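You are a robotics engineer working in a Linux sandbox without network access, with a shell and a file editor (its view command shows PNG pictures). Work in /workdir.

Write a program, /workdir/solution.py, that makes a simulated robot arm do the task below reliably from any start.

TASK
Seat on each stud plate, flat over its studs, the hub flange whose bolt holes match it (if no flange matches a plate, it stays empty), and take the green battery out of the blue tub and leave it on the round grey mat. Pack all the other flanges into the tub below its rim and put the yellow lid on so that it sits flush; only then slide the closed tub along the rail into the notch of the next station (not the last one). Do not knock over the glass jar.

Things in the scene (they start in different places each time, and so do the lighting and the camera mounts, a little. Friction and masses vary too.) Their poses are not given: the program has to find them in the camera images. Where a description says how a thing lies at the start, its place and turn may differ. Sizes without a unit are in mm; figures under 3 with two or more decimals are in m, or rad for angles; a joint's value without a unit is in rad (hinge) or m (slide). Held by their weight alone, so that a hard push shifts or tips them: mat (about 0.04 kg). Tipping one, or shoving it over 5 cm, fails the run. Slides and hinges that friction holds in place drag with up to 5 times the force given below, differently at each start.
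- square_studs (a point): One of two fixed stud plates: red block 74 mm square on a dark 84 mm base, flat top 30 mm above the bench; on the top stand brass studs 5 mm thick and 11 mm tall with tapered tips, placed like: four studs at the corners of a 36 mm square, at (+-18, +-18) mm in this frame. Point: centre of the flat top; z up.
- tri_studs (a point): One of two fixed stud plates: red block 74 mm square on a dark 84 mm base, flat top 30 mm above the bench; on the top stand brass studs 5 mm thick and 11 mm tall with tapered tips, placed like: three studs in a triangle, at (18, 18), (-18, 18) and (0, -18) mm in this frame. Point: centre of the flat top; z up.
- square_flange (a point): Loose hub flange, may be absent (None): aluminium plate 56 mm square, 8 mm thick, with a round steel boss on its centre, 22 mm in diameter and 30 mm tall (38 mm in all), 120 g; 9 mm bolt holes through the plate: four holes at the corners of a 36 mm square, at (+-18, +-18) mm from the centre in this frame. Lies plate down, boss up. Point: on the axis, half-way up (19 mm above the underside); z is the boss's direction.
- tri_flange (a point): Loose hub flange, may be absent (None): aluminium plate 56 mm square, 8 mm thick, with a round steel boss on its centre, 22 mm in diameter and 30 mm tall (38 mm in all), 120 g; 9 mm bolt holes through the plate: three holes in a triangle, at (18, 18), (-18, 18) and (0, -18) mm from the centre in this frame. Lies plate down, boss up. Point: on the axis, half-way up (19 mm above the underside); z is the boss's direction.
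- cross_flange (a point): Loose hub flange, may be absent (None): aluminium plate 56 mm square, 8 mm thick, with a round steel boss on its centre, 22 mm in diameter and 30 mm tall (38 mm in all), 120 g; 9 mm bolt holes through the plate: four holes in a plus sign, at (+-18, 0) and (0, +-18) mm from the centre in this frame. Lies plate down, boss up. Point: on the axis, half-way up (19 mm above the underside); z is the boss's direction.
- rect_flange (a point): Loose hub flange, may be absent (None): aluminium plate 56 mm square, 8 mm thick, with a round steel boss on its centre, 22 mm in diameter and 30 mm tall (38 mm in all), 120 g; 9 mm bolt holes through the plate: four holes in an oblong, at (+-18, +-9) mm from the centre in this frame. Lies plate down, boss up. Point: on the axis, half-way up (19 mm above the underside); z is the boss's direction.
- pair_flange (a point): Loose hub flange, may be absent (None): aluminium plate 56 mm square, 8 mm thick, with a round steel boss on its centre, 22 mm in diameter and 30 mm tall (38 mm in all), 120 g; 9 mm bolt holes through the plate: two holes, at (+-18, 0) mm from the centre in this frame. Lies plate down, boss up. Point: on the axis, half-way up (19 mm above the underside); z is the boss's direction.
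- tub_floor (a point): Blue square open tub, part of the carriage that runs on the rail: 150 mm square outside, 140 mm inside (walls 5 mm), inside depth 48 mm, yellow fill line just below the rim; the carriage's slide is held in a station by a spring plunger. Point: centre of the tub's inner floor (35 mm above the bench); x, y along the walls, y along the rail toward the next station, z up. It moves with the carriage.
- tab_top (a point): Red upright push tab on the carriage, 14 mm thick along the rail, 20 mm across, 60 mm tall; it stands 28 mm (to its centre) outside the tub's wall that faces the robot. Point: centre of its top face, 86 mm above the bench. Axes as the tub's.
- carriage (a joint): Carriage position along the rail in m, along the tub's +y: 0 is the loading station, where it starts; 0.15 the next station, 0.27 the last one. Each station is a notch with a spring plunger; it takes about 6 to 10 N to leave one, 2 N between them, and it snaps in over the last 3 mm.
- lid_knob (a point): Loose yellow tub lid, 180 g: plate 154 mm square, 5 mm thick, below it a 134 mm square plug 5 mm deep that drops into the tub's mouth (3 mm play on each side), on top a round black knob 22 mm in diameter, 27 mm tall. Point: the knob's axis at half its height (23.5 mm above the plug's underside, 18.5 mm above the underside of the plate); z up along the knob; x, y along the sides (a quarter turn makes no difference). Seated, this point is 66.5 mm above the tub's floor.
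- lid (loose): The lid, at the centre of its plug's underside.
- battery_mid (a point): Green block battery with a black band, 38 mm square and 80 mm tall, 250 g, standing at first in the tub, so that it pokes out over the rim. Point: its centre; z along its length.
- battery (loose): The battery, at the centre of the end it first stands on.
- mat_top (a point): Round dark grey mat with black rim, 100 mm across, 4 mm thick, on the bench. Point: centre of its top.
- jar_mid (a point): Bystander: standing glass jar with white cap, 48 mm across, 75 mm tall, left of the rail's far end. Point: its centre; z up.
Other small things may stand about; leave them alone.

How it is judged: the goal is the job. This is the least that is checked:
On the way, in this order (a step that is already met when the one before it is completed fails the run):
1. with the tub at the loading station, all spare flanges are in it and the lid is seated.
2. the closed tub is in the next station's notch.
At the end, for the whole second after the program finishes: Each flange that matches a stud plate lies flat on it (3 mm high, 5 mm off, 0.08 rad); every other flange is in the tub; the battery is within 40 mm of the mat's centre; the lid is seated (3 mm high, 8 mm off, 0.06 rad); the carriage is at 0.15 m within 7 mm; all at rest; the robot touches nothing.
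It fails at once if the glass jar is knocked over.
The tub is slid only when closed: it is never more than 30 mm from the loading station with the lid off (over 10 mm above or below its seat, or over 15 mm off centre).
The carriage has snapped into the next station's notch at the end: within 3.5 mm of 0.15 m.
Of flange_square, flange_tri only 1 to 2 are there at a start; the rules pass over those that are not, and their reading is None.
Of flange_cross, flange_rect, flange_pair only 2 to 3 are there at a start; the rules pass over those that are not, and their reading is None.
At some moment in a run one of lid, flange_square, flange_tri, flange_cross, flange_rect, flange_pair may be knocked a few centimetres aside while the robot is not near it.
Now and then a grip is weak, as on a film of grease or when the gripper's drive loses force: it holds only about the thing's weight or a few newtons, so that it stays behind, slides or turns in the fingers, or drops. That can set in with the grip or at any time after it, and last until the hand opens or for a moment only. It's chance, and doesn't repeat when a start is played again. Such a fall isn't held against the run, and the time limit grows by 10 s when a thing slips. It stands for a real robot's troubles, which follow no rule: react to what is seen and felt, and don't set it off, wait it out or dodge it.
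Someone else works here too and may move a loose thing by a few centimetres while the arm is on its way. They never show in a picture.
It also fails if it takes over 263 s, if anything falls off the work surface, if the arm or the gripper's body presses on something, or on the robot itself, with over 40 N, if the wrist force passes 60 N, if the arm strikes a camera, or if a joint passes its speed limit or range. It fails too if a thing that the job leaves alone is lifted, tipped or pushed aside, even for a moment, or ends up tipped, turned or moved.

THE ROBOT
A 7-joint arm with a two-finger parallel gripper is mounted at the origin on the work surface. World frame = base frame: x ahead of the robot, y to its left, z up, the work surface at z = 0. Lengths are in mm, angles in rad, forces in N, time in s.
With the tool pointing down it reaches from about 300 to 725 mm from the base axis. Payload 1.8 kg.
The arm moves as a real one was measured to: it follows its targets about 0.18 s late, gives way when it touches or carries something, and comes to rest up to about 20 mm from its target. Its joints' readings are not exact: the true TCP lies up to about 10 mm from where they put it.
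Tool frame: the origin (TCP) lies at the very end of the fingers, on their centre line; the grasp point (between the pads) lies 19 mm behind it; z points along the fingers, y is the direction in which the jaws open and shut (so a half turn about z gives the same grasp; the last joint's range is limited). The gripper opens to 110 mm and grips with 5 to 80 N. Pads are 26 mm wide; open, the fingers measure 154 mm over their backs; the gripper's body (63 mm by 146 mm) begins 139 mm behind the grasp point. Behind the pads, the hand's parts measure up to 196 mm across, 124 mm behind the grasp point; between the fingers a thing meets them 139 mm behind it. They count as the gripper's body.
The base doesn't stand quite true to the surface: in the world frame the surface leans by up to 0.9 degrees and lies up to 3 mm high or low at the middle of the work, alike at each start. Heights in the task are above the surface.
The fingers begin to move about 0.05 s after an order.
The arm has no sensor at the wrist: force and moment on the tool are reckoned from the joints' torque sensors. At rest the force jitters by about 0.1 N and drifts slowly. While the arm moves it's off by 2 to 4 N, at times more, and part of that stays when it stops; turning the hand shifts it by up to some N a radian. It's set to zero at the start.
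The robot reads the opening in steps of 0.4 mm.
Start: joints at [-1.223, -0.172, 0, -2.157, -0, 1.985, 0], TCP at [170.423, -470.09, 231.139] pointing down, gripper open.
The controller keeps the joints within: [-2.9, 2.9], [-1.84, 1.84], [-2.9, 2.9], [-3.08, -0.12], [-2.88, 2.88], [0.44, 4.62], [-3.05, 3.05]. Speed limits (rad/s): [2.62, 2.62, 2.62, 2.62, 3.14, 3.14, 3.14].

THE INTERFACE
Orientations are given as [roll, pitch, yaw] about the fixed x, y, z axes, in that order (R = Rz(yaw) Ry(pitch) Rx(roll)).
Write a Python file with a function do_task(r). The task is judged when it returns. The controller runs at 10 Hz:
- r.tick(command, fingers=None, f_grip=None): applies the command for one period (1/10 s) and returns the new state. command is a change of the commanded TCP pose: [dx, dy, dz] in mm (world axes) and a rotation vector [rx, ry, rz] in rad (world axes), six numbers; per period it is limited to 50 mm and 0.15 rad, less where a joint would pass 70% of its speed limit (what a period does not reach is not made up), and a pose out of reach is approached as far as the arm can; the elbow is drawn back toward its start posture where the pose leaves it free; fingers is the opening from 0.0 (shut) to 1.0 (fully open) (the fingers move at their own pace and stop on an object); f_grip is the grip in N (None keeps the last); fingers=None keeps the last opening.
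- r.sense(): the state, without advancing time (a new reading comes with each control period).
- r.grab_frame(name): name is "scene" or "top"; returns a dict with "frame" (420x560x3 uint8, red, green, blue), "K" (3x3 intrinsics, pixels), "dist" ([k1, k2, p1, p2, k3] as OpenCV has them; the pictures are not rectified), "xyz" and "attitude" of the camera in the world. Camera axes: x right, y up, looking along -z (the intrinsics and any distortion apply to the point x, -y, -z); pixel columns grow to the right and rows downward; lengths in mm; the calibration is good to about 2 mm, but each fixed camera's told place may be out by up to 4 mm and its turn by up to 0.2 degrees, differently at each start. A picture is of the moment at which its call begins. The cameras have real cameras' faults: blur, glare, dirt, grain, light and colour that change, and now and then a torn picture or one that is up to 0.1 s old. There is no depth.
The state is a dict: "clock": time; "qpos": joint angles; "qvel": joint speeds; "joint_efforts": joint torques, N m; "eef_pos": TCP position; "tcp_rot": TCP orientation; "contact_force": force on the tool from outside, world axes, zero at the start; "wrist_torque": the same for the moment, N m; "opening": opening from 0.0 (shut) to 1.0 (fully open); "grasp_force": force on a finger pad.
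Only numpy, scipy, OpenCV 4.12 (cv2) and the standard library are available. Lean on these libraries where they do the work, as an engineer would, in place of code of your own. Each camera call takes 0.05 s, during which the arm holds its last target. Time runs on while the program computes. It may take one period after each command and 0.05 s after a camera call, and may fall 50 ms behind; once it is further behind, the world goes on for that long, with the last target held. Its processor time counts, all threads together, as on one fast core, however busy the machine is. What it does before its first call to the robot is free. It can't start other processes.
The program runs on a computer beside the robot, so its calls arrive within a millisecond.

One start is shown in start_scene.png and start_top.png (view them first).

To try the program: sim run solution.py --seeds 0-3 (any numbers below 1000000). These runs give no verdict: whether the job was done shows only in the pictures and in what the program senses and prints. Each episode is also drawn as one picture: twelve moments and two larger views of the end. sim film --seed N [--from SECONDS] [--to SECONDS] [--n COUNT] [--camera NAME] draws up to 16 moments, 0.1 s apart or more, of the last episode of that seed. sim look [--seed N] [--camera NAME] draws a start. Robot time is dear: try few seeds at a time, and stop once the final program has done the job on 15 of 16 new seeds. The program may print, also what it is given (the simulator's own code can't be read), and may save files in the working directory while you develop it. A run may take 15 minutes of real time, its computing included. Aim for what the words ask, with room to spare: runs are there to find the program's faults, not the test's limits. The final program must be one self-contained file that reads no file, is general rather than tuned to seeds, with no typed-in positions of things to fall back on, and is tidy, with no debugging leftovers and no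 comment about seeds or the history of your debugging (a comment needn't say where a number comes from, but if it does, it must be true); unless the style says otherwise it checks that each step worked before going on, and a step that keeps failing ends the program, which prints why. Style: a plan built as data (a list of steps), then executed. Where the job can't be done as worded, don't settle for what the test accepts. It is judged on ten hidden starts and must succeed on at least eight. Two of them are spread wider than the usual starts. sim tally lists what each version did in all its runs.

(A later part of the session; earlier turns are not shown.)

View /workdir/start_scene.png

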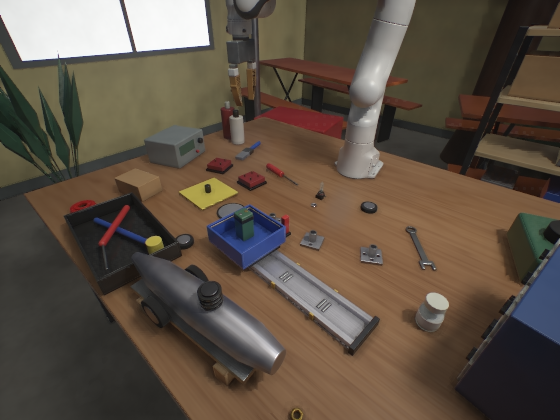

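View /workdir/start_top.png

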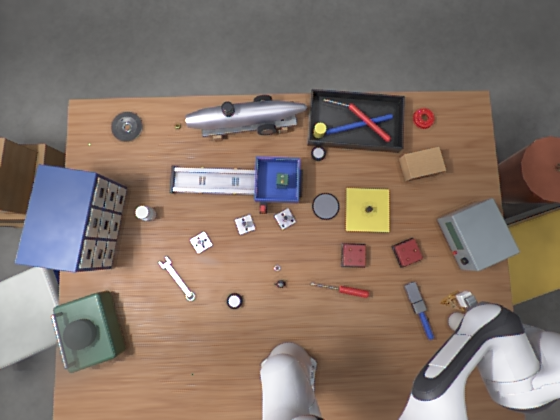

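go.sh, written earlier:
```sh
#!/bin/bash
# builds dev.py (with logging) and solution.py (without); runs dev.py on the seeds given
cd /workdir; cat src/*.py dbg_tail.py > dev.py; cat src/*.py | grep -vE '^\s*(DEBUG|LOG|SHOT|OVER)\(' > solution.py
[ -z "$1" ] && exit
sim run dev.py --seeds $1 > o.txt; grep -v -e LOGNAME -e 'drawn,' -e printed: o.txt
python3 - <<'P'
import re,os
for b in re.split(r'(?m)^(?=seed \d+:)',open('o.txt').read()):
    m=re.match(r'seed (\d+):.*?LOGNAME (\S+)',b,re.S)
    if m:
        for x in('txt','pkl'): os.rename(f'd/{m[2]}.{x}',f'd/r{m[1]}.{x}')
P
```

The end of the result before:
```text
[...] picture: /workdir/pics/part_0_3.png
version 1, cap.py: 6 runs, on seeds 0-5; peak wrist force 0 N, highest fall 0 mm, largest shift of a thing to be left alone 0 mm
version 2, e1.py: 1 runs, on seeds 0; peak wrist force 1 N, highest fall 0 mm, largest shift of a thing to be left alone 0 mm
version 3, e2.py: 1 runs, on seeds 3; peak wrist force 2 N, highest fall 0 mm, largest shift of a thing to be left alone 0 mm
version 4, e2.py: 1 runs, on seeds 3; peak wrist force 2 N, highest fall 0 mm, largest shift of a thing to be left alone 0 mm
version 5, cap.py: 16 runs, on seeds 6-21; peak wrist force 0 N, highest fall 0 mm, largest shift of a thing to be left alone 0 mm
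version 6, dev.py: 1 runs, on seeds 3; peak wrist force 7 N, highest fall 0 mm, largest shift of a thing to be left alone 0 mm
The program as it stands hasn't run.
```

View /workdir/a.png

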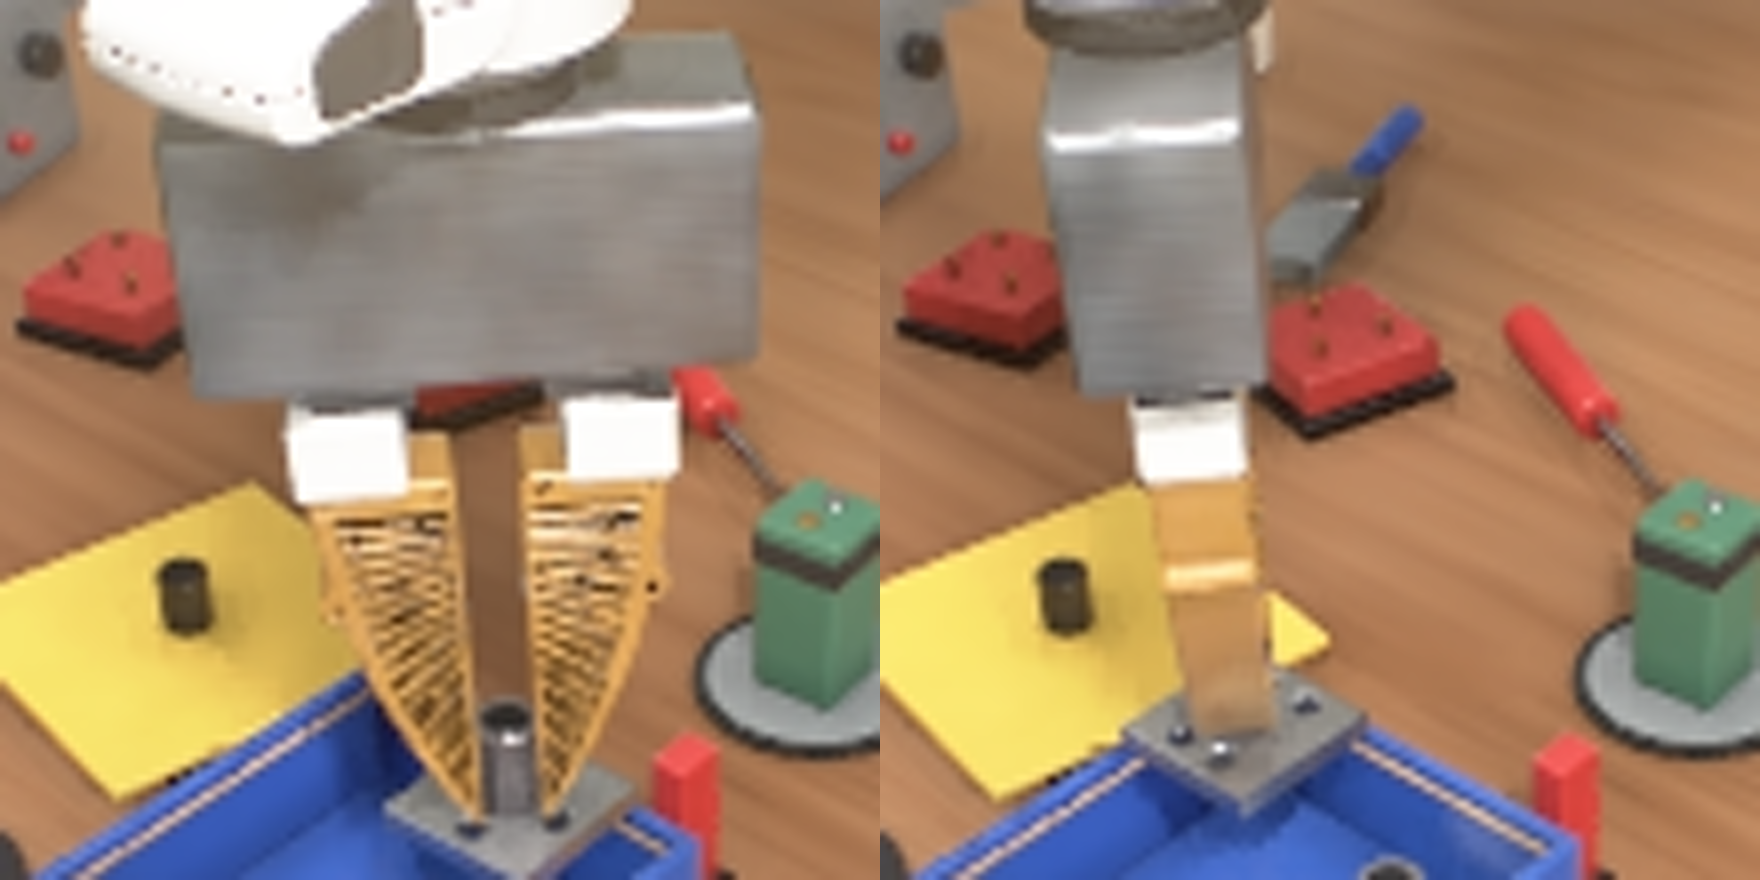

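```bash
cd /workdir; python3 - <<'E'
from ed import Ed
e=Ed('src/a_vision.py')
e.rep("[(0, 3), (44, 22), (82, 35), (116.5, 37.5)]","[(1.5, 3), (46.5, 22), (84.5, 35), (119, 37.5)]")
e.rep('-200, -155.5, "body"','-200, -158, "body"');e.rep("-155.5, -140.5,","-158, -143,");e.rep("-140.5, -116.5,","-143, -119,")
e=Ed('src/b_world.py')
e.rep("""                flange = (self.rest(guess, covers) if sure
                          else fit(guess, self.views, covers=covers, rounds=5))
""","""                flange = fit(guess, self.views, covers=covers, rounds=5)
""")
e.rep("""        return {kind: fit(flange, self.views, covers=covers)
""","""        return {kind: self.rest(flange, covers) if sure else fit(flange, self.views, covers=covers)
""")
e=Ed('src/c_arm.py')
e.rep("np.array([0.2, 0.6, 0.2])  # Share of a command that shows 3, 2 and 1 periods later.","np.array([0.1, 0.27, 0.43, 0.2])  # Share of a command that shows 4 ... 1 periods later.")
e.rep("GAIN = 0.7","GAIN = 0.6")
e.between("        self.targets = deque","    def send","""        n = len(self.LAG)
        self.targets = deque([target] * (n + 1), n + 1)
        self.commands = deque([np.zeros(6)] * (n + 1), n + 1)
        self.corrections = deque([np.zeros(6)] * n, n)
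        self.preloads = deque([np.zeros(7)] * n, n)

""")
e.rep("list(self.targets)[:3]","list(self.targets)[:-1]");e.rep("list(self.commands)[:3]","list(self.commands)[:-1]")
e.rep('self.state["clock"] + 0.15','self.state["clock"] + 0.25')
e.rep("self.torque = np.zeros(7)","self.torque, self.turned = np.zeros(7), np.zeros(7)")
e.rep("        wanted = inverse @ (error + 2 * advance)\n","""        elbow_drift = self.turned - inverse @ motion @ self.turned
        wanted = inverse @ (error + 2 * advance) + 2 * elbow_drift
""")
e.rep("        self.corrections.append(self.GAIN * np.clip","        gain = self.GAIN / (1 + np.linalg.norm(target.pos - self.targets[0].pos) / 40)\n        self.corrections.append(gain * np.clip")
e.rep("moved, turned = difference","moved, self.turned = difference");e.rep("np.where(np.abs(turned) > 1.5e-4, self.FRICTION * np.sign(turned),","np.where(np.abs(self.turned) > 1.5e-4, self.FRICTION * np.sign(self.turned),")
e.rep("self.send(np.r_[0, 0, self.pose.pos[2] - self.target.pos[2], 0, 0, 0])","self.send(FREE[2] * np.clip(1.5 * (self.force[2] - rest), 0, 15))")
e.rep("abs(self.opening - width) > 3.5","not -7 < self.opening - width < 3")
e.rep("self.held_width - 4","self.held_width - 8")
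e=Ed('src/d_task.py')
e.rep("""        view = self.view("scene", 3)._replace(backdrop=self.world.views[1].image)
        self.arm.send(np.zeros(6))
""","""        view = self.view("scene", 1)._replace(backdrop=self.world.views[1].image)
""")
e.rep("Grip((0, 0, 12), 22.0, 45.0, 8.0)","Grip((0, 0, 8), 22.0, 35.0, True)");e.rep("Grip((0, 0, 13), 22.0, 55.0, 10.0)","Grip((0, 0, 10), 22.0, 45.0, True)");e.rep("38.0, 45.0, None","38.0, 40.0, False")
e.rep("# and the height of the face on it which the fingertips may feel for first.","# and whether the fingertips can be set down on a face there.")
e.rep("""            self.feel_for_ledge(tip, thing.pos[2] + grip.ledge)
        arm.line(tip, speed=70, limit=10)
        arm.settle(1.3)
""","""            self.feel_for_ledge(tip)
        else:
            arm.line(tip, speed=70, limit=10)
            arm.settle(1.5)
""")
e.rep("tip, height):\n        \"\"\"Set","tip):\n        \"\"\"Set");e.rep("""        arm = self.arm
        arm.line(at_height(tip, height + 9)""","""        arm, height = self.arm, tip[2]
        arm.line(at_height(tip, height + 10)""")
e.s=e.s.replace("7 * UP","11 * UP")
e.rep("        return self.sight_held()\n","")
e.rep("above its goal, and look at it there.","above its goal.")
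e.rep("""        view = self.carry("battery", goal, 45)
""","""        self.carry("battery", goal, 40)
        self.glance()
""")
e.rep("        self.carry(name, goal, above_rim)\n","        self.carry(name, goal, above_rim)\n        self.sight_held()\n")
e.rep("""(6, 0), (-6, 0)]:
""","""(6, 0), (-6, 0)]:
            self.sight_held()
""");e.rep("""1.5)
            self.sight_held()
        raise""","""1.5)
        raise""")
e.rep("from a scene picture, which is returned.","from a scene picture.");e.rep("held=True)\n        return view\n","held=True)\n")
E
./go.sh 3; grep -v -e cand -e batt d/r3.txt
```

```text
seed 3: stopped at 283.01 s: out of time (283.01 s, 11.03 s of it while the program computed)
  peaks (forces smoothed over 0.04 s; joint_speed as a share of its limit): {'wrist_N': 17.7, 'joint_speed': 0.43}; upsets: ['flange_cross was moved 25 mm at 4.0 s', 'flange_pair knocked at 32.2 s']
      2.2 s: put the battery on the mat
             failed: it slipped out of the fingers
     13.9 s: put the battery on the mat
     29.8 s: pack the cross flange
     47.3 s: pack the rect flange
     65.1 s: pack the pair flange
     85.8 s: seat the square flange
    104.4 s: seat the tri flange
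    123.4 s: put the lid on
    139.7 s: slide the tub
    156.9 s: slide the tub
    171.9 s: slide the tub
    186.8 s: slide the tub
    201.8 s: slide the tub
    216.2 s: put the lid on
             failed: it does not go into its seat
    256.0 s: pack the cross flange
             failed: the hand met something on its way
    267.1 s: pack the cross flange
             failed: the hand met something on its way
    278.0 s: pack the cross flange
1 run
   0.7 plates [1.5 1.5]
   2.2   hand 0.78
   2.2   obs hand [ 2.8 -2. ] 0.48
   6.0   settle 8 [ 0.3 -0.   0.6  2.2 -1.4 -1.9]
   6.0   hand 0.84
   6.0   obs hand [ 6.5 -1.1] 0.92
   6.1   moved? 0.93 0.94 0.41
   6.6   settle 4 [ 0.8 -0.1 -0.6 -0.2 -0.4 -1.2]
   7.8   settle 1 [ 0.1 -0.1 -1.1 -0.  -2.6 -0. ]
   8.6   grip 37.14 10.34
   8.6   obs held [0. 0. 0.] 0.00
         failed: it slipped out of the fingers
  13.1   rest [669.7  29.2  35. ] [-1.1 -1.7  2.1] 0.04 0.62 0.63
  13.3   rest [539.6 -36.3   0. ] [-3.   1.7 -4.5] 0.05 0.23 0.25
  13.9   rest [530.7 -14.1   0. ] [ 0.1  0.6 -0.1] 0.05 0.77 0.78
  17.5   settle 7 [-0.2  0.7  0.2  5.4  0.7 -8.3]
  17.6   hand 0.86
  17.6   obs hand [-0.4  0.1] 0.16
  17.6   moved? 0.94 0.95 0.27
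  18.2   settle 5 [-0.1 -0.4  0.9  1.  -1.1 -0. ]
  19.4   settle 1 [ 0.3  0.1 -0.6 -0.3 -3.3 -0.1]
  20.3   grip 35.74 39.91
  20.3   obs held [0. 0. 0.] 0.00
  23.4   settle 9 [ 0.3 -0.1 -0.9 -1.2 -2.   0.6]
  23.5   hand 0.68
  23.5   obs hand [-1.4  1.3] 0.98
  24.8   settle 6 [-0.   0.1 -1.3  0.5 -0.6 -0.2]
  25.7   touch [431.   25.   55.3] [-0.3 -0.3 -4.8] 6.18
  25.8   obs held [1.7] 1.13
  25.8   leave [430.4  24.3   3.6] [-0.6 -0.4 -0.4 -0.   0.2 -0.1]
  29.6   rest [429.8  24.4   4. ] [-0.3  0.2  0.4] 0.01 0.64 0.64
 29.8 s: pack the cross flange
  33.2   settle 6 [-0.9  0.6 -2.6 -0.2 -0.8 -1.4]
  33.3   hand 0.71
  33.3   obs hand [-1.   0.7] 0.71
  33.3   moved? 0.99 0.99 0.11
  33.7   settle 3 [-0.   1.2 -1.   2.1 -0.5 -2.1]
  35.4   touch [531.4 -13.9   9. ] [-0.7 -0.2 -4.4] 5.46
  35.5   obs hand [-0.9] 0.48
  36.3   grip 17.87 35.07
  36.3   obs held [0. 0. 0.] 0.00
  38.8   settle 8 [-0.5 -0.3  0.2  0.7  0.4  0.4]
  38.9   hand 0.62
  38.9   obs hand [-0.4  0.5] 0.41
  38.9   held 0.78
  38.9   obs held [ 0.  -1.2  3.4] 1.54
  39.8   settle 5 [ 0.3  0.5 -0.9  0.8 -0.8 -2.5]
  40.9   settle 1 [ 1.   0.2  0.5  0.2 -4.3  0. ]
  42.0   touch [648.7  70.3  44.1] [ -0.3  -0.  -11.1] 5.08
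  42.1   obs held [-0.7] 0.62
  42.1   leave [649.9  71.3  35.3] [ 0.2 -0.2  0.3 -0.1 -0.2 -0.1]
  46.5   rest [650.2  70.9  35. ] [0.6 0.3 0.1] 0.04 0.74 0.76
  46.8   rest [468.  368.3   0. ] [ 4.7  6.3 -2.1] 0.23 0.42 0.41
  47.3   rest [441.4 428.9   0. ] [0.5 0.2 0.3] 0.02 0.81 0.82
 47.3 s: pack the rect flange
  51.5   settle 8 [-0.6  1.9 -2.3  2.9 -0.4  1.4]
  51.6   hand 0.63
  51.6   obs hand [-0.4 -0.4] 0.31
  51.6   moved? 0.96 0.95 0.06
  51.9   settle 2 [-0.1  1.5 -0.9  4.3  1.1 -0.8]
  53.7   touch [461.3 211.2   8.1] [-0.5 -0.4 -5.5] 4.84
  53.8   obs hand [0.] 0.00
  54.6   grip 17.87 35.40
  54.6   obs held [0. 0. 0.] 0.00
  57.5   settle 7 [-0.6 -0.3  0.5 -1.8  0.3  1.6]
  57.5   hand 0.75
  57.5   obs hand [ 0.6 -0.8] 0.61
  57.5   held 0.79
  57.5   obs held [ 0.6 -1.8  0.8] 1.33
  58.3   settle 4 [ 1.1 -0.3 -1.4 -1.3 -2.  -0.5]
  59.4   settle 1 [ 0.9  0.1  0.4  0.7 -4.3  0.3]
  60.6   touch [653.    4.3  43.8] [  0.    0.  -12.8] 5.39
  60.7   obs held [-0.1] 0.12
  60.7   leave [650.9   6.4  35. ] [-0.  -0.1  0.   0.  -0.2 -0. ]
  65.0   rest [652.    7.4  35. ] [ 0.2  0.3 -0.3] 0.03 0.67 0.67
 65.1 s: pack the pair flange
  70.0   settle 6 [-1.3 -0.4 -2.5  2.7  3.3  2.7]
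  70.1   hand 0.82
  70.1   obs hand [ 0.4 -0.8] 0.44
  70.1   moved? 0.94 0.93 0.12
  70.6   settle 4 [-1.2 -0.3  0.4  1.1  0.3  1.2]
  72.3   touch [441.8 429.5   9.1] [-0.4 -0.5 -4.6] 6.39
  72.4   obs hand [-1.] 0.76
  73.2   grip 17.87 35.00
  73.2   obs held [0. 0. 0.] 0.00
  77.6   settle 7 [-0.8  0.5  1.3 -1.3 -0.2  0.9]
  77.6   hand 0.68
  77.6   obs hand [-0.1 -1.1] 0.69
  77.6   held 0.81
  77.6   obs held [-2.9 -0.3  0.9] 1.66
  78.3   settle 3 [ 1.   0.5  0.3  0.2 -6.9  0.2]
  79.8   settle 5 [-1.  -0.1 -2.9 -0.3  2.3  0. ]
  80.9   touch [712.9  72.9  43.9] [ -1.4  -0.1 -10.5] 5.47
  81.0   obs held [0.1] 0.05
  81.0   leave [713.1  72.8  35. ] [ 1.5  0.2 -0.   0.1 -0.3  0. ]
  85.8   rest [713.8  72.7  35. ] [0.1 0.7 0.5] 0.03 0.61 0.61
 85.8 s: seat the square flange
  89.9   settle 5 [-0.5  0.3 -0.9  1.5 -2.3  0.6]
  90.0   hand 0.72
  90.0   obs hand [-1.5  0.6] 0.86
  90.0   moved? 0.93 0.93 0.23
  90.2   settle 1 [-0.3  1.2 -1.3  1.2 -2.8  0.2]
  91.9   touch [354.5 267.    7.9] [-0.4 -0.2 -3.4] 4.29
  92.0   obs hand [0.2] 0.16
  92.8   grip 17.87 35.13
  92.8   obs held [0. 0. 0.] 0.00
  97.8   settle 12 [-0.4  0.7  0.9 -1.1 -0.4 -1.2]
  97.9   hand 0.84
  97.9   obs hand [-0.2  0. ] 0.09
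  97.9   held 0.53
  97.9   obs held [ 1.2 -1.3 -1.1] 1.04
  99.4   settle 10 [ 0.4 -0.6 -0.6 -0.5 -0.1 -0.1]
 101.2   touch [ 421.7 -430.2   36. ] [ -0.8   0.9 -11.6] 7.43
 101.3   INSERT 0 0 -2.87
 101.3   obs held [2.9] 2.22
 101.3   leave [ 420.8 -427.2   29.2] [ 2.2  0.7 -0.8 -0.3 -0.1 -0.1]
 104.3   rest [ 420.2 -425.9   30. ] [ 0.2 -0.8 -2.6] 0.04 0.78 0.80
104.4 s: seat the tri flange
 109.3   settle 6 [-0.8 -0.3 -1.5  2.1  1.6  1. ]
 109.3   hand 0.76
 109.3   obs hand [-1.2  0.4] 0.67
 109.4   moved? 0.93 0.93 0.06
 110.0   settle 5 [-0.1 -0.7  0.3  0.8  0.1 -0.2]
 112.0   touch [535.2 420.5   8.6] [ -0.1  -0.2 -10.1] 5.53
 112.1   obs hand [-0.4] 0.42
 112.9   grip 17.87 35.04
 112.9   obs held [0. 0. 0.] 0.00
 117.3   settle 6 [-0.3 -0.7 -1.1 -1.1 -0.1 -0.2]
 117.3   hand 0.87
 117.3   obs hand [ 0.6 -0. ] 0.30
 117.3   held 0.58
 117.3   obs held [ 0.4 -1.3 -0.1] 0.94
 118.4   settle 6 [-0.2  0.1  0.  -0.3 -0.2  0.1]
 120.1   touch [ 358.5 -258.9   37.5] [ -1.7   1.  -10.8] 8.46
 120.2   INSERT 0 0 -1.67
 120.2   obs held [1.7] 1.47
 120.2   leave [ 357.7 -257.2   29.4] [ 2.4 -0.3 -0.6 -0.2 -0.4  0. ]
 123.4   rest [ 357.6 -256.9   30. ] [-0.3 -0.9 -2.6] 0.00 0.79 0.80
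 123.4   closed? [-107.9 -225.9    0. ] -0.18 0.00
123.4 s: put the lid on
 126.5   settle 6 [-1.3  1.3 -2.9  1.6  1.6  2.3]
 126.6   hand 0.74
 126.6   obs hand [-0.7  0.5] 0.52
 126.6   moved? 0.94 0.97 0.20
 127.0   settle 3 [-0.1  1.4 -1.1  3.5 -1.1  3.2]
 129.0   touch [ 577.8 -188.3   10.3] [-0.2  0.1 -9.8] 5.68
 129.1   obs hand [-0.2] 0.17
 129.9   grip 16.82 45.04
 129.9   obs held [0. 0. 0.] 0.00
 132.7   settle 7 [ 0.1 -0.1  0.7  1.8 -0.8 -4.2]
 132.8   hand 0.68
 132.8   obs hand [-0.3  0.4] 0.34
 132.8   held 0.95
 132.8   obs held [ 0.3 -1.6  0.8] 1.45
 133.8   settle 5 [-0.4  0.6 -0.6  0.7 -1.  -0.5]
 135.1   touch [682.   39.3  89.3] [  0.7   0.2 -10.6] 7.85
 135.2   INSERT 0 0 0.09
 135.2   obs held [-0.1] 0.09
 135.2   leave [680.5  39.4  78. ] [-0.8 -0.2  0.  -0.  -0.1 -0.1]
 139.5   rest [680.7  38.8  78. ] [ 0.1 -0.1 -0. ] 0.01 0.91 0.92
 139.7   closed? [-0.6  0.9 78. ] -0.00 0.00
 139.7   travel -1.26
139.7 s: slide the tub
 143.4   settle 6 [ 0.7  0.4 -0.2  1.4 -3.4 -3.4]
 143.4   hand 0.70
 143.4   obs hand [-0.7  0.7] 0.61
 143.5   moved? 0.89 0.90 0.18
 144.1   settle 5 [-0.1  0.2  0.   3.2 -1.2  0.1]
 145.5   settle 4 [ 0.1  0.  -0.9  0.9 -0.9  1. ]
 146.2   grip 10.51 49.99
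 151.3   slid [ -3.1 167.5   0. ] [ 3.9  4.3 -4.8]
 151.9   slid 167.65 [2.1 1.9 0.5]
 156.8   rest [677.5 207.2  78. ] [0.3 0.3 1. ] 0.00 0.87 0.88
 156.9   closed? [-0.7  1.1 78. ] -0.00 0.00
 156.9   travel 166.89
156.9 s: slide the tub
 161.2   settle 6 [ 0.3  1.3 -0.7  5.2 -1.3 -5.3]
 161.2   hand 0.67
 161.2   obs hand [-0.4  0.5] 0.41
 161.3   moved? 0.87 0.89 0.05
 161.9   settle 5 [ 0.1 -0.2 -0.1  1.7 -0.5  1.1]
 163.3   settle 4 [ 0.   0.  -1.   0.7 -0.7  0.9]
 164.0   grip 10.51 49.99
 166.4   slid [  0.6 -34.3  -0. ] [0.1 1.7 1. ]
 167.0   slid -34.14 [ 0.2 -0.  -0.2]
 171.7   rest [678.2 173.2  78. ] [0.4 0.2 0.9] 0.01 0.88 0.89
 171.9   closed? [-0.6  1.  78. ] -0.00 0.00
 171.9   travel 133.10
171.9 s: slide the tub
 176.0   settle 6 [ 0.1  1.3 -0.8  5.4 -1.2 -6.3]
 176.0   hand 0.68
 176.0   obs hand [-0.9  0.9] 0.82
 176.1   moved? 0.87 0.89 0.32
 176.7   settle 5 [-0.  -0.4  0.2  1.9 -0.6  2.3]
 178.1   settle 4 [-0.1  0.1 -1.   0.7 -0.4  0.7]
 178.8   grip 10.51 49.99
 181.2   slid [-0.6 35.5  0. ] [ 3.9 -3.  -2.6]
 181.8   slid 35.25 [ 1.8  0.4 -0.3]
 186.7   rest [677.5 208.2  78. ] [0.4 0.4 0.8] 0.00 0.87 0.88
 186.8   closed? [-0.7  0.4 78. ] -0.00 0.00
 186.8   travel 168.70
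186.8 s: slide the tub
 191.0   settle 6 [ 0.3  1.3 -0.7  5.2 -1.3 -5.2]
 191.1   hand 0.67
 191.1   obs hand [-0.7  0.7] 0.61
 191.2   moved? 0.88 0.90 0.19
 191.8   settle 5 [ 0.1 -0.2  0.   1.7 -0.5  1. ]
 193.2   settle 4 [ 0.1  0.  -0.9  0.7 -0.8  0.8]
 193.8   grip 10.51 49.99
 196.2   slid [  0.7 -36.7  -0. ] [-3.4  0.9  2.9]
 196.8   slid -36.52 [-1.4 -0.5 -0.4]
 201.6   rest [678.2 172.   78. ] [0.3 0.2 0.7] 0.01 0.88 0.89
 201.8   closed? [-0.6  0.8 78. ] -0.00 0.00
 201.8   travel 132.04
201.8 s: slide the tub
 205.9   settle 6 [ 0.1  1.3 -0.8  5.4 -1.2 -6.3]
 205.9   hand 0.66
 205.9   obs hand [-0.7  0.7] 0.64
 206.0   moved? 0.88 0.89 0.19
 206.6   settle 5 [-0.1 -0.4  0.3  1.8 -0.7  2.2]
 208.0   settle 4 [-0.2 -0.  -1.1  0.5  0.1  0.7]
 208.7   grip 10.51 49.99
 210.6   slid [-0.3 18.1  0. ] [  2.8 -10.5  -3. ]
 211.2   slid 37.64 [-0.5 -3.8 -1.3]
 216.1   rest [677.4 209.3  78. ] [0.3 0.3 0.9] 0.00 0.87 0.88
 216.2   closed? [-0.7 14.9 78. ] -0.00 0.00
216.2 s: put the lid on
 220.5   settle 8 [-0.2  0.4  0.9  4.4  0.5  0.2]
 220.6   hand 0.71
 220.6   obs hand [-0.7  0.8] 0.67
 220.6   moved? 0.89 0.90 0.17
 221.2   settle 5 [ 0.4 -0.9  0.9  1.4 -1.3 -0.6]
 222.9   touch [677.1 209.2  89.5] [ 0.4  0.1 -4.9] 4.85
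 223.0   obs hand [-1.4] 1.45
 223.8   grip 17.87 28.81
 223.8   obs held [0. 0. 0.] 0.00
 225.3   settle 6 [-0.8 -1.  -0.1 -0.6  2.3 -0.4]
 225.4   hand 0.63
 225.4   obs hand [-0.2  1.2] 0.87
 225.4   held 0.86
 225.4   obs held [ 0.8 -0.7 -0.2] 1.01
 226.4   settle 5 [-0.3  0.2  0.4 -1.  -1.6  0.4]
 227.7   touch [677.8 194.4  91.6] [  0.5  -0.2 -13.2] 7.97
 227.8   INSERT 0 0 2.61
 227.8   obs held [2.4] 2.90
 228.8   settle 6 [-0.9  0.3  1.7  0.6  1.   0.5]
 228.9   hand 0.66
 228.9   obs hand [-0.1  0.8] 0.60
 228.9   held 0.81
 228.9   obs held [ 0.1  0.2 -0.4] 0.51
 229.3   settle 1 [-0.2  0.1  1.   0.3 -0.1  1.4]
 230.5   touch [678.  194.6  92.1] [  0.1  -0.5 -12. ] 7.16
 230.6   INSERT 0 0 3.36
 230.6   obs held [1.6] 2.04
 231.7   settle 7 [-0.3 -0.   0.9  0.   1.   0.1]
 231.8   hand 0.62
 231.8   obs hand [-0.1  0.7] 0.53
 231.8   held 0.81
 231.8   obs held [ 0.3  0.1 -1.1] 1.27
 232.8   settle 7 [ 0.1 -0.1 -0.1  0.5 -1.5 -0.1]
 233.8   touch [674.9 192.   94.3] [  0.7   0.1 -10.3] 7.35
 233.9   INSERT 3 0 5.72
 233.9   obs held [-0.7] 0.90
 234.9   settle 6 [-0.3 -0.2  0.8 -0.9  1.5 -1.3]
 235.0   hand 0.67
 235.0   obs hand [0.  0.4] 0.31
 235.1   held 0.80
 235.1   obs held [ 0.3  0.7 -1.4] 1.91
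 235.8   settle 4 [-0.5 -0.4  1.1 -0.6 -0.1  0.2]
 236.7   touch [680.6 196.6  92.7] [-0.1 -0.7 -6.7] 6.37
 236.8   INSERT -3 0 4.12
 236.8   obs held [0.9] 1.11
 237.8   settle 6 [-1.3 -0.1  0.3  1.2  1.   0.7]
 237.8   hand 0.62
 237.8   obs hand [-0.1  0.1] 0.17
 237.9   held 0.81
 237.9   obs held [ 0.3  0.3 -1.4] 1.84
 238.5   settle 3 [ 0.5  0.3  0.3  1.6 -2.3 -0.6]
 239.5   touch [675.7 196.5  94.3] [  0.5  -0.1 -10.3] 7.75
 239.6   INSERT 0 3 5.71
 239.6   obs held [-0.7] 0.89
 240.6   settle 6 [-0.2 -0.3  0.6  0.9  2.   0.3]
 240.6   hand 0.62
 240.6   obs hand [0.  0.3] 0.25
 240.7   held 0.80
 240.7   obs held [ 0.2  0.9 -1.3] 2.02
 241.3   settle 3 [-0.3  0.4  0.3  0.5  0.5  0.5]
 242.4   touch [681.2 192.   92.3] [ -1.   -0.3 -10.3] 7.71
 242.5   INSERT 0 -3 3.69
 242.5   obs held [1.3] 1.66
 243.6   settle 7 [-0.  -0.7  1.7 -0.4 -1.7 -2.1]
 243.6   hand 0.63
 243.6   obs hand [0.1 0.1] 0.10
 243.7   held 0.82
 243.7   obs held [ 0.5  1.  -1.9] 2.85
 244.7   settle 6 [ 0.6 -0.2 -0.2  1.2 -0.5  1.4]
 245.8   touch [673.1 189.9  94.4] [  0.6   0.5 -12.5] 7.71
 245.9   INSERT 6 0 5.93
 245.9   obs held [-0.9] 1.17
 247.0   settle 7 [-0.5  0.4  1.  -0.3  1.4 -2.1]
 247.0   hand 0.58
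 247.0   obs hand [-0.1 -0. ] 0.11
 247.1   held 0.83
 247.1   obs held [ 0.4  1.3 -2. ] 3.22
 248.1   settle 6 [ 0.3 -0.  -0.3 -0.3  0.8 -0.4]
 249.1   touch [683.1 198.5  92.4] [ 0.2 -0.5 -8.4] 7.08
 249.2   INSERT -6 0 3.72
 249.2   obs held [1.3] 1.60
 250.3   settle 7 [-0.2 -0.1  0.7 -0.1  0.3  2.4]
         failed: it does not go into its seat
 250.8   touch [676.3 193.6  94.9] [ 2.3  0.6 -5.1] 7.97
 255.7   rest [669.7 189.1  78. ] [3.1 2.5 6.1] 0.00 0.78 0.87
256.0 s: pack the cross flange
 260.4   settle 6 [-0.6  0.7 -1.6  2.6  1.7 -0.6]
 260.4   hand 0.58
 260.4   obs hand [-0.1  0. ] 0.06
 261.0   settle 5 [ 0.1 -0.1 -1.1  1.2 -0.2  0.4]
         failed: the hand met something on its way
 266.9   rest [666.7 190.1  78. ] [2.9 2.4 5.5] 0.01 0.79 0.86
267.1 s: pack the cross flange
 271.4   settle 6 [-0.8  0.6 -1.1  2.3  1.4 -0.4]
 271.5   hand 0.58
 271.5   obs hand [-0.2 -0.2] 0.18
 272.1   settle 5 [ 0.  -0.2 -0.3  1.2 -0.5  0.3]
         failed: the hand met something on its way
278.0 s: pack the cross flange
 282.4   settle 6 [-0.7  0.6 -1.2  2.4  1.4 -0.4]
 282.4   hand 0.60
 282.4   obs hand [-0.2 -0.1] 0.16
```

```bash
cd /workdir; python3 lg.py 3 146 152 | cut -c1-190; python3 lg.py 3 164 167 | cut -c1-190;python3 lg.py 3 99.4 101.3 | cut -c1-190
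```

```text
146.3 [575.7  81.8  62.8] e [ 0.   0.   0.  -0.4 -0.1  2.3] F [-2.7  0.4  0.6] 10.5 50 dq [ 25.4  -0.2 -25.4   0.   11.    1.6  -5.5] c [-0.1  0.9  0. ]
146.4 [575.7  81.8  62.8] e [ 0.   0.1  0.  -0.3 -0.1  2.4] F [-2.7  0.1  0.6] 10.5 50 dq [ 2.8 -0.1 -2.8  0.   0.9  0.  -0.5] c [ 0.3  2.1 -0.5]
146.5 [575.7  81.8  62.7] e [ 0.   0.7  0.   0.5 -0.   2. ] F [-2.7 -0.5  1.4] 10.5 50 dq [ 4.1 -0.1 -3.8  0.   0.2  0.  -0. ] c [-0.5  3.  -0.8]
146.6 [575.6  81.9  62.7] e [-0.   2.1  0.   1.8  0.1  1.3] F [-2.8 -1.7  2.1] 10.5 50 dq [ 5.4 -0.1 -4.9  0.   0.   0.   0. ] c [-1.9  3.9 -0.2]
146.7 [575.7  82.   62.7] e [-0.1  4.4  0.1  3.   0.3  0.6] F [-3.3 -3.4  3.1] 10.5 50 dq [ 5.3 -0.  -4.7  0.1  0.  -0.   0. ] c [-2.5  5.1  0.3]
146.8 [575.7  82.2  62.7] e [-0.2  7.8  0.1  4.1  0.5  1.4] F [-3.4 -5.8  3.5] 10.5 50 dq [ 5.   0.  -4.4  0.1 -0.   0.   1.7] c [-1.8  5.9  0.3]
146.9 [575.6  82.4  62.7] e [-0.2 11.9  0.   5.3  0.5  3.4] F [-2.7 -8.1  2.1] 10.5 50 dq [ 5.  -0.  -4.3  0.3  0.  -0.4  2.9] c [-0.9  7.   0.2]
147.0 [575.6  82.6  62.8] e [-0.3 16.3 -0.   7.   0.6  5.2] F [ -2.4 -10.5   0.6] 10.5 50 dq [ 5.1  0.  -4.1  0.3 -0.8 -0.3  3.4] c [ 1.7  8.8 -0.3]
147.1 [575.7  82.8  62.8] e [-0.4 20.9 -0.  11.4  1.4  6.1] F [ -2.3 -13.8   0.4] 10.5 50 dq [ 5.5  0.  -3.2  0.1 -5.2  0.   7. ] c [-0.9 10.6  0. ]
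147.2 [575.6  83.9  62.8] e [-0.4 24.5 -0.1 14.2  2.1  7.8] F [ -0.7 -14.6  -1.6] 10.5 50 dq [ 5.2  0.  -2.1  0.2 -3.2  0.   7.2] c [-0.9  9.   0.1]
147.3 [575.5  89.   62.8] e [-0.4 24.2 -0.1 14.   2.7  7.3] F [  0.2 -11.8  -2. ] 10.5 50 dq [ 8.6  1.3  0.   1.9  0.  -0.   8.1] c [-0.6  8.9  0. ]
147.4 [575.2 101.5  62.8] e [-0.2 16.5 -0.1  8.9  3.4  4.8] F [ 1.9 -8.7 -2.6] 10.5 50 dq [18.1  3.5  1.   5.   6.1  0.  12.1] c [-0.2  7.8 -0. ]
147.5 [574.9 116.6  62.8] e [-0.   6.1 -0.1  3.   4.4  0.9] F [ 2.1 -8.9 -3.3] 10.5 50 dq [19.8  5.2  3.4  7.3  5.9 -0.  14.9] c [ 0.3  6.9 -0.1]
147.6 [574.8 128.9  62.8] e [ 0.  -1.3 -0.1  0.3  5.8 -1.7] F [-0.  -7.7 -1.7] 10.5 50 dq [16.6  4.9  3.   6.8  1.5 -0.  15.7] c [-0.1  4.1 -0. ]
147.7 [574.6 137.2  62.8] e [ 0.1 -4.9 -0.1 -0.6  6.8 -2.5] F [ 0.9 -7.  -1.1] 10.5 50 dq [12.8  3.6  0.8  5.2  0.  -0.4 12.7] c [-0.1  2.8 -0. ]
147.8 [574.5 141.8  62.8] e [ 0.1 -4.7 -0.1 -0.7  6.2 -2.5] F [ 0.3 -7.7 -1.8] 10.5 50 dq [ 7.6  3.   0.   4.7  0.1 -2.2  7.4] c [-0.  3. -0.]
147.9 [574.5 144.1  62.8] e [ 0.1 -2.3 -0.1 -0.7  4.3 -2.1] F [-0.4 -8.4 -2.3] 10.5 50 dq [ 3.7  2.7 -0.   4.6  0.4 -3.8  3.7] c [-0.  4. -0.]
148.0 [574.4 145.9  62.8] e [ 0.1  0.7 -0.1 -0.4  2.1 -1.2] F [-0.2 -8.1 -2.3] 10.5 50 dq [ 2.9  2.7 -0.   4.6  0.1 -4.1  3.7] c [ 0.5  2.7 -0.1]
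148.1 [574.3 148.8  62.8] e [ 0.1  2.5 -0.1 -0.1  0.6 -0.5] F [-0.  -8.  -1.8] 10.5 50 dq [ 4.8  2.9  0.   4.8  0.  -3.5  5.3] c [ 0.2  4.6 -0. ]
148.2 [574.2 153.4  62.9] e [ 0.1  2.7 -0.1 -0.2 -0.1 -0.4] F [ 1.3 -7.9 -1.9] 10.5 50 dq [ 7.5  3.4 -0.   5.3 -0.  -2.6  7.6] c [ 0.   5.2 -0. ]
148.3 [574.1 159.3  62.8] e [ 0.1  1.6 -0.1 -0.4 -0.2 -0.3] F [ 0.9 -8.4 -1.2] 10.5 50 dq [ 9.5  3.8 -0.   5.7  0.  -2.   9.5] c [-0.  5. -0.]
148.4 [574.  165.5  62.8] e [ 0.1  0.1 -0.1 -0.7 -0.1 -0.2] F [ 0.4 -8.2 -1.4] 10.5 50 dq [10.1  4.  -0.   6.   0.  -1.7 10. ] c [-0.1  4.8 -0. ]
148.5 [573.9 171.4  62.8] e [ 0.2 -1.  -0.1 -1.   0.  -0.3] F [-0.  -8.8 -1.8] 10.5 50 dq [ 9.5  4.  -0.   6.  -0.  -1.9  9.3] c [-0.1  4.6 -0. ]
148.6 [573.8 176.7  62.8] e [ 0.2 -1.5 -0.1 -1.2 -0.1 -0.4] F [ 0.7 -8.1 -2.3] 10.5 50 dq [ 8.4  3.8  0.   5.9  0.  -2.1  8.2] c [-0.1  4.3 -0. ]
148.7 [573.7 181.3  62.9] e [ 0.2 -1.4 -0.1 -1.4 -0.5 -0.4] F [ 0.  -8.4 -1.8] 10.5 50 dq [ 7.4  3.6 -0.   5.7 -0.  -2.3  7.3] c [-0.1  4.4 -0. ]
148.8 [573.6 185.7  62.9] e [ 0.2 -1.  -0.1 -1.5 -0.9 -0.4] F [ 1.4 -8.4 -1.9] 10.5 50 dq [ 6.9  3.5  0.   5.5  0.  -2.3  6.8] c [-0.1  4.5 -0. ]
148.9 [573.5 190.   62.9] e [ 0.2 -0.5 -0.1 -1.6 -1.2 -0.3] F [ 1.7 -8.4 -1.8] 10.5 50 dq [ 6.8  3.5 -0.   5.5 -0.  -2.2  6.8] c [-0.1  4.7 -0. ]
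149.0 [573.4 194.5  62.9] e [ 0.2 -0.2 -0.1 -1.8 -1.3 -0.2] F [ 0.9 -8.4 -1.2] 10.5 50 dq [ 7.1  3.6  0.   5.6  0.  -2.   7.1] c [-0.1  4.8 -0. ]
149.1 [573.3 199.2  62.9] e [ 0.2 -0.2 -0.1 -2.  -1.4 -0. ] F [ 1.  -8.3 -0.7] 10.5 50 dq [ 7.5  3.8 -0.   5.9  0.  -2.   7.5] c [-0.1  4.8 -0. ]
149.2 [573.2 204.2  62.9] e [ 0.2 -0.4 -0.1 -2.3 -1.3  0.1] F [ 0.8 -8.  -1.2] 10.5 50 dq [ 7.9  4.  -0.2  6.2 -0.  -2.   7.7] c [-0.1  4.7 -0. ]
149.3 [573.1 209.1  62.9] e [ 0.2 -0.6 -0.1 -2.4 -1.3  0.2] F [ 0.5 -8.7 -1.6] 10.5 50 dq [ 8.3  4.1 -0.5  6.4 -0.  -2.1  7.7] c [-0.1  4.6 -0. ]
149.4 [573.  214.   62.9] e [ 0.2 -0.7 -0.1 -2.4 -1.3  0.2] F [ 0.9 -8.4 -0.8] 10.5 50 dq [ 8.3  4.2 -0.8  6.6 -0.  -2.3  7.5] c [-0.1  4.6 -0. ]
149.5 [573.  217.8  62.8] e [ 0.2  0.3 -0.1 -0.2 -1.4 -0.4] F [  0.4 -11.1   0.8] 10.5 50 dq [ 8.3  4.1 -1.5  6.6 -2.4 -3.4  7.8] c [-0.1  3.7 -0. ]
149.6 [573.  217.8  62.9] e [ 0.1  4.8 -0.1  5.6 -3.   1. ] F [  0.3 -11.6   0.6] 10.5 50 dq [ 6.3  2.7 -4.4  5.3 -4.4 -6.2  6.4] c [-0.6  4.5  0. ]
149.7 [573.  217.9  62.9] e [ 0.   8.7 -0.1  7.7 -4.8  2.4] F [ -1.1 -13.3   1.3] 10.5 50 dq [ 3.6  2.  -3.   3.8 -0.4 -4.2  2.3] c [ 4.3  7.4 -1.2]
149.8 [573.  218.   62.8] e [-0.  11.6 -0.1  8.2 -4.8  3.1] F [ -2.  -14.9   2.3] 10.5 50 dq [ 1.7  0.4 -1.4  0.6  0.  -0.4  1.1] c [ 1.5  5.6 -0.5]
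149.9 [573.  218.1  62.9] e [-0.1 13.5 -0.1  8.5 -4.6  3.5] F [ -1.7 -16.    2.1] 10.5 50 dq [ 1.4 -0.  -1.1  0.1  0.   0.   0.7] c [ 1.1  4.6 -0.3]
150.0 [573.  218.3  62.9] e [-0.1 14.4 -0.1  9.1 -4.4  3.7] F [ -1.7 -17.4   2.1] 10.5 50 dq [ 2.1  0.  -1.8  0.1 -0.  -0.   0.7] c [ 0.1  4.  -0.1]
150.1 [573.  218.7  62.9] e [-0.1 14.3 -0.1  9.7 -4.   3.7] F [ -1.4 -17.3   1.9] 10.5 50 dq [ 2.9  0.2 -2.   0.4 -0.   0.   0.9] c [-0.1  3.4  0. ]
150.2 [572.9 221.5  62.9] e [ 0.  11.6 -0.1  9.4 -3.2  2.7] F [ -0.6 -14.4   1. ] 10.5 50 dq [ 4.6  1.8 -0.3  2.7  0.   0.   3.3] c [-0.4  3.4  0.1]
150.3 [572.8 228.9  62.9] e [ 0.1  4.1 -0.1  7.2 -0.7 -0.3] F [-0.6 -9.2 -0.3] 10.5 50 dq [10.9  4.6 -0.   6.4  1.1  1.4  7. ] c [ 0.1  2.1 -0.1]
150.4 [572.6 239.   62.8] e [ 0.3 -6.  -0.1  2.4  3.3 -4.1] F [  0.1 -10.2  -0.2] 10.5 50 dq [14.   5.6  0.   7.3  3.4  3.8  7.8] c [-5.7 -4.3  2.5]
150.5 [572.5 247.   62.9] e [  0.4 -14.   -0.1  -6.6   7.4  -7.1] F [ 2.9 -4.4 -3.9] 10.5 50 dq [8.6 2.  0.5 1.4 8.2 8.1 0.6] c [-7.1 -8.1  2.1]
150.6 [572.3 250.   62.9] e [  0.6 -17.   -0.1 -10.6   8.8  -7.7] F [ 5.4 -4.8 -4.7] 10.5 50 dq [2.8 0.5 0.4 0.  3.9 3.4 0. ] c [-3.3 -7.1  1.1]
150.7 [572.3 249.9  62.9] e [  0.6 -16.9  -0.1 -12.4   8.   -5. ] F [ 4.8 -3.2 -4.8] 10.5 50 dq [-0.9 -0.  -0.1  0.   2.6  0.   0. ] c [-2.  -6.8  1.7]
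150.8 [572.4 249.8  62.9] e [  0.5 -16.8  -0.1 -14.1   7.2  -2.3] F [ 3.6 -1.6 -4.8] 10.5 50 dq [-0.5 -0.  -0.5 -0.   2.8  0.  -0.2] c [ 0.4 -5.5  0.6]
150.9 [572.4 249.7  62.9] e [  0.5 -16.7  -0.1 -14.5   7.1  -1.9] F [ 2.9 -0.4 -4.5] 10.5 50 dq [-0.  -0.  -0.4  0.   0.7 -0.  -0.4] c [ 0.9 -4.7  0.1]
151.0 [572.5 249.6  62.9] e [  0.4 -16.6  -0.1 -14.4   7.1  -1.9] F [ 2.4  1.1 -4.4] 10.5 50 dq [ 0.  -0.  -0.2 -0.  -0.   0.  -0.2] c [ 0.5 -5.1 -0.1]
151.1 [572.5 249.5  62.9] e [  0.4 -16.4  -0.1 -14.3   7.2  -2.1] F [ 1.6  2.6 -4.2] 10.5 50 dq [-0.   0.  -0.2  0.  -0.  -0.  -0.4] c [-0.2 -4.5  0. ]
151.2 [572.5 249.3  62.9] e [  0.4 -16.3  -0.1 -14.3   7.1  -2.8] F [ 1.5  3.7 -3.8] 10.5 50 dq [ 0.  -0.  -0.2 -0.   0.1 -0.  -1. ] c [-0.1 -3.9  0. ]
151.3 [572.5 249.3  62.9] e [  0.4 -16.2  -0.1 -15.1   6.7  -3.5] F [ 1.3  4.8 -4.2] 10.5 50 dq [ 0.  -0.  -0.5 -0.   1.4 -0.  -2.1] c [ 0.1 -3.9 -0. ]
164.1 [572.6 249.6  62.7] e [-0.   0.  -0.  -0.2 -0.1  1.5] F [-1.5 -0.  -0.4] 10.5 50 dq [ 26.   -0.4 -27.8  -0.   14.3   2.   -8.4] c [-3.1 -1.9  0.2]
164.2 [572.6 249.5  62.7] e [-0.  -0.1 -0.  -0.2 -0.1  1.5] F [-1.4  0.2 -1. ] 10.5 50 dq [ 2.6 -0.1 -2.9 -0.   1.4  0.  -1. ] c [-2.6 -2.6  0.7]
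164.3 [572.6 249.5  62.7] e [ 0.  -0.5 -0.  -0.9  0.9  1.3] F [-0.8  1.1 -1.4] 10.5 50 dq [ 2.3 -1.1 -2.7 -1.9  1.7  2.1 -1.5] c [-1.  -2.6  0.3]
164.4 [572.6 249.4  62.7] e [ 0.  -1.5 -0.  -3.3  3.5  0.8] F [-1.1  2.2 -2.3] 10.5 50 dq [ 1.6 -2.9 -2.5 -5.3  2.9  6.  -2.9] c [ 2.7 -2.  -0.6]
164.5 [572.7 249.4  62.7] e [ 0.  -3.3 -0.  -6.4  4.3  0.4] F [-1.   3.8 -2.6] 10.5 50 dq [ 0.7 -1.7 -2.2 -3.   4.5  3.4 -4.5] c [-4.6 -6.5  1. ]
164.6 [572.7 249.3  62.7] e [ 0.1 -5.8 -0.  -9.6  2.8 -0. ] F [-0.9  5.  -2.6] 10.5 50 dq [ 0.  -0.  -1.9 -0.   5.7  0.  -5.8] c [-2.9 -5.4  0.6]
164.7 [572.6 249.2  62.7] e [  0.2  -8.8  -0.  -12.6   1.4  -0.4] F [-0.4  6.5 -3. ] 10.5 50 dq [ 0.  -0.1 -1.7 -0.2  5.3 -0.  -5.5] c [ 0.7 -5.2 -0. ]
164.8 [572.6 249.   62.7] e [  0.2 -11.5   0.  -13.5   0.9  -1.4] F [-0.9  7.6 -2.7] 10.5 50 dq [ 0.6 -0.1 -1.4 -0.1  2.  -0.  -3. ] c [ 0.9 -5.3 -0.1]
164.9 [572.7 248.2  62.7] e [  0.2 -12.9   0.  -12.3   1.1  -2.3] F [-1.2  8.1 -2. ] 10.5 50 dq [ 2.3 -0.7 -3.3 -0.9 -0.   0.  -1.5] c [ 0.4 -4.7 -0. ]
165.0 [572.7 246.   62.7] e [  0.2 -12.3   0.  -10.2   1.3  -2.6] F [-0.9  9.3 -2.3] 10.5 50 dq [ 2.3 -1.7 -5.  -2.3 -0.  -0.  -2.6] c [-0.1 -3.3  0. ]
165.1 [572.6 245.6  62.7] e [  0.3 -12.6   0.  -10.2   1.1  -3. ] F [ 1.5 12.7 -4.9] 10.5 50 dq [ 0.9 -0.6 -1.6 -0.8  0.9  0.  -1.6] c [-0.6 -1.4  0. ]
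165.2 [572.6 245.5  62.7] e [  0.3 -12.8   0.  -10.1   1.1  -3.2] F [ 1.1 13.8 -4.8] 10.5 50 dq [ 0.5 -0.  -0.6  0.   0.2  0.  -0.4] c [ 1.3 -6.1 -0.1]
165.3 [572.7 245.4  62.7] e [  0.3 -12.8   0.   -9.7   1.2  -3.7] F [ 0.6 14.7 -4.2] 10.5 50 dq [ 1.2  0.  -1.3 -0.   0.  -0.  -0.5] c [ 0.7 -4.9 -0. ]
165.4 [572.7 245.3  62.7] e [  0.2 -12.6   0.   -8.8   1.6  -4.4] F [ 0.2 15.9 -4.1] 10.5 50 dq [ 2.6 -0.1 -2.5 -0.  -0.   0.  -0.6] c [ 0.  -3.2  0. ]
165.5 [572.7 245.2  62.7] e [  0.2 -12.5   0.   -8.2   1.8  -5. ] F [ 0.3 17.2 -4.4] 10.5 50 dq [ 1.8 -0.1 -1.9 -0.1  0.   0.  -0.4] c [-0.2 -2.6  0. ]
165.6 [572.7 245.1  62.7] e [  0.2 -12.4   0.   -7.9   1.9  -5.1] F [ 0.2 18.4 -4.5] 10.5 50 dq [ 0.6 -0.1 -0.7 -0.1 -0.  -0.  -0.2] c [ 0.1 -3.2  0. ]
165.7 [572.8 244.8  62.7] e [  0.2 -12.1   0.1  -7.7   1.9  -5.1] F [ 0.  18.7 -4.5] 10.5 50 dq [ 0.  -0.2 -0.4 -0.3  0.   0.  -0.4] c [ 0.3 -3.7  0. ]
165.8 [572.9 242.4  62.7] e [ 0.1 -9.7  0.1 -6.2  1.7 -4.4] F [-1.5 14.9 -2.9] 10.5 50 dq [ 0.  -1.8 -3.3 -2.4 -0.   0.  -2.4] c [ 0.  -2.9  0. ]
165.9 [573.1 234.8  62.7] e [-0.1 -2.1  0.  -1.6  1.1 -1.3] F [-2.6  9.8 -1.8] 10.5 50 dq [  0.   -5.7 -10.4  -7.9   0.   -0.   -6.4] c [-0.4 -0.7  0. ]
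166.0 [573.1 224.5  62.7] e [-0.2  8.2  0.   4.7  0.   2.6] F [-0.5  9.9 -3.9] 10.5 50 dq [ -0.   -7.8 -14.2 -11.   -0.1   0.   -9.2] c [ 5.2  5.9 -2.5]
166.1 [573.3 218.2  62.6] e [-0.4 14.5  0.1  9.  -2.3  5.6] F [-2.4  4.4  0.2] 10.5 50 dq [ 0.  -2.5 -8.8 -3.1  0.  -3.1 -5.3] c [ 2.1  6.1 -1. ]
166.2 [573.4 215.   62.6] e [-0.4 17.6  0.1 11.5 -4.6  9.2] F [-2.5  4.8  1. ] 10.5 50 dq [-0.  -0.4 -4.4  0.  -0.  -3.4 -0.5] c [ 6.6  7.6 -1.9]
166.3 [573.3 215.1  62.6] e [-0.4 17.5  0.1 11.5 -4.6  9. ] F [-1.8  3.5  0.9] 10.5 50 dq [ 0.2  0.   0.   0.  -0.   0.   0. ] c [ 2.9  6.1 -1.9]
166.4 [573.3 215.3  62.6] e [-0.4 17.4  0.1 11.5 -4.6  8.8] F [-1.4  1.4  0.7] 10.5 50 dq [ 0.3 -0.  -0.   0.  -0.  -0.  -0. ] c [ 0.4  4.3 -0.7]
99.5 [ 420.6 -428.9   56.3] e [ 0.3 -0.4 -0.4 -0.3 -0.  -0. ] F [-0.7  0.3 -1.9] 17.9 35 dq [-4.4  0.4  4.6  0.4 -2.   0.5  1.4] c [-1.9  2.1 -2.7]
99.6 [ 420.7 -429.1   55.8] e [ 0.2 -0.2 -0.3  0.   0.3  0.1] F [-1.   0.2 -1.9] 17.9 35 dq [-4.3  0.9  4.5 -0.  -1.7  1.5  1.2] c [-1.2  1.3 -2.5]
99.7 [ 420.9 -429.3   54.5] e [-0.   0.  -0.3  0.2  0.5  0.3] F [-1.2  0.3 -1.6] 17.9 35 dq [-4.2  2.4  4.4  0.  -1.4  2.9  1. ] c [-0.6  0.6 -2.2]
99.8 [ 421.  -429.6   52.6] e [-0.1  0.3 -0.2  0.3  0.4  0.4] F [-1.  -0.9 -1.8] 17.9 35 dq [-4.1  3.6  4.2  0.  -1.3  3.8  0.9] c [-0.3  0.3 -2.1]
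99.9 [ 421.1 -429.7   50.3] e [-0.2  0.4  0.1  0.2  0.1  0.4] F [-0.5 -0.5 -1.2] 17.9 35 dq [-3.9  4.2  4.1 -0.  -1.3  4.1  0.9] c [-0.1  0.2 -2. ]
100.0 [ 421.1 -429.8   48. ] e [-0.3  0.5  0.4  0.1 -0.3  0.4] F [-1.2 -0.3 -1.6] 17.9 35 dq [-3.7  4.2  3.9 -0.1 -1.2  4.1  0.8] c [-0.1  0.2 -2. ]
100.1 [ 421.1 -429.8   45.8] e [-0.3  0.5  0.6  0.  -0.5  0.3] F [-1.9 -0.2 -2.1] 17.9 35 dq [-3.5  3.7  3.8 -0.7 -1.2  4.4  0.8] c [-0.1  0.2 -2. ]
100.2 [ 421.1 -429.8   43.7] e [-0.3  0.4  0.7  0.  -0.5  0.3] F [-1.8 -0.  -2.2] 17.9 35 dq [-3.4  3.2  3.7 -1.3 -1.1  4.6  0.7] c [-0.   0.1 -2. ]
100.3 [ 421.  -429.6   41.7] e [-0.2  0.3  0.7  0.  -0.4  0.2] F [-1.2  0.3 -1.3] 17.9 35 dq [-3.3  2.8  3.5 -1.5 -1.1  4.5  0.7] c [-0.1  0.1 -2. ]
100.4 [ 421.  -429.6   39.8] e [-0.1  0.2  0.6  0.1 -0.3  0.2] F [-1.4  0.6 -1.2] 17.9 35 dq [-3.1  2.7  3.4 -1.4 -1.   4.4  0.7] c [-0.   0.1 -2. ]
100.5 [ 420.9 -429.5   37.9] e [-0.   0.2  0.5  0.3 -0.1  0.2] F [-1.6  0.9 -1.8] 17.9 35 dq [-3.   2.8  3.2 -1.3 -1.   4.5  0.6] c [-0.  0. -2.]
100.6 [ 420.9 -429.5   36.2] e [-0.   0.2  0.2  0.4 -0.   0.2] F [-2.9  1.4  4.1] 17.9 35 dq [-2.9  2.6  3.  -1.  -1.   3.9  0.6] c [ 0.   0.1 -2. ]
100.7 [ 421.2 -429.8   36.2] e [-0.3  0.5 -1.8  1.2  1.   0.2] F [-2.   0.7  1.1] 17.9 35 dq [-2.6 -0.   2.7 -0.  -1.   1.3  0.7] c [ 0. -0. -2.]
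100.8 [ 421.3 -430.    36.2] e [-0.5  0.6 -3.8  1.4  1.6  0.2] F [-2.2  1.   1.8] 17.9 35 dq [-2.7  0.   2.8 -0.2 -1.1  0.9  0.6] c [-0. -0. -2.]
100.9 [ 421.4 -430.1   36.2] e [-0.6  0.7 -5.8  1.7  2.1  0.2] F [-2.4  0.9  2.7] 17.9 35 dq [-2.6 -0.   2.7 -0.2 -1.1  0.8  0.7] c [ 0. -0. -2.]
101.0 [ 421.5 -430.1   36.1] e [-0.7  0.8 -7.7  1.9  2.4  0.3] F [-2.7  0.5  3.7] 17.9 35 dq [-2.4  0.   2.5 -0.1 -1.1  0.6  0.7] c [ 0. -0. -2.]
101.1 [ 421.6 -430.2   36.1] e [-0.7  0.9 -9.7  2.   2.7  0.3] F [-2.8  0.8  4.8] 17.9 35 dq [-2.3  0.   2.4 -0.1 -1.1  0.5  0.8] c [ 0. -0. -2.]
101.2 [ 421.7 -430.2   36. ] e [ -0.8   0.9 -11.6   2.2   2.9   0.4] F [-2.6  1.3  5.7] 17.9 35 dq [-2.2  0.   2.3 -0.1 -1.1  0.5  0.8] c [ 0.5 -0.5 -1.9]
```

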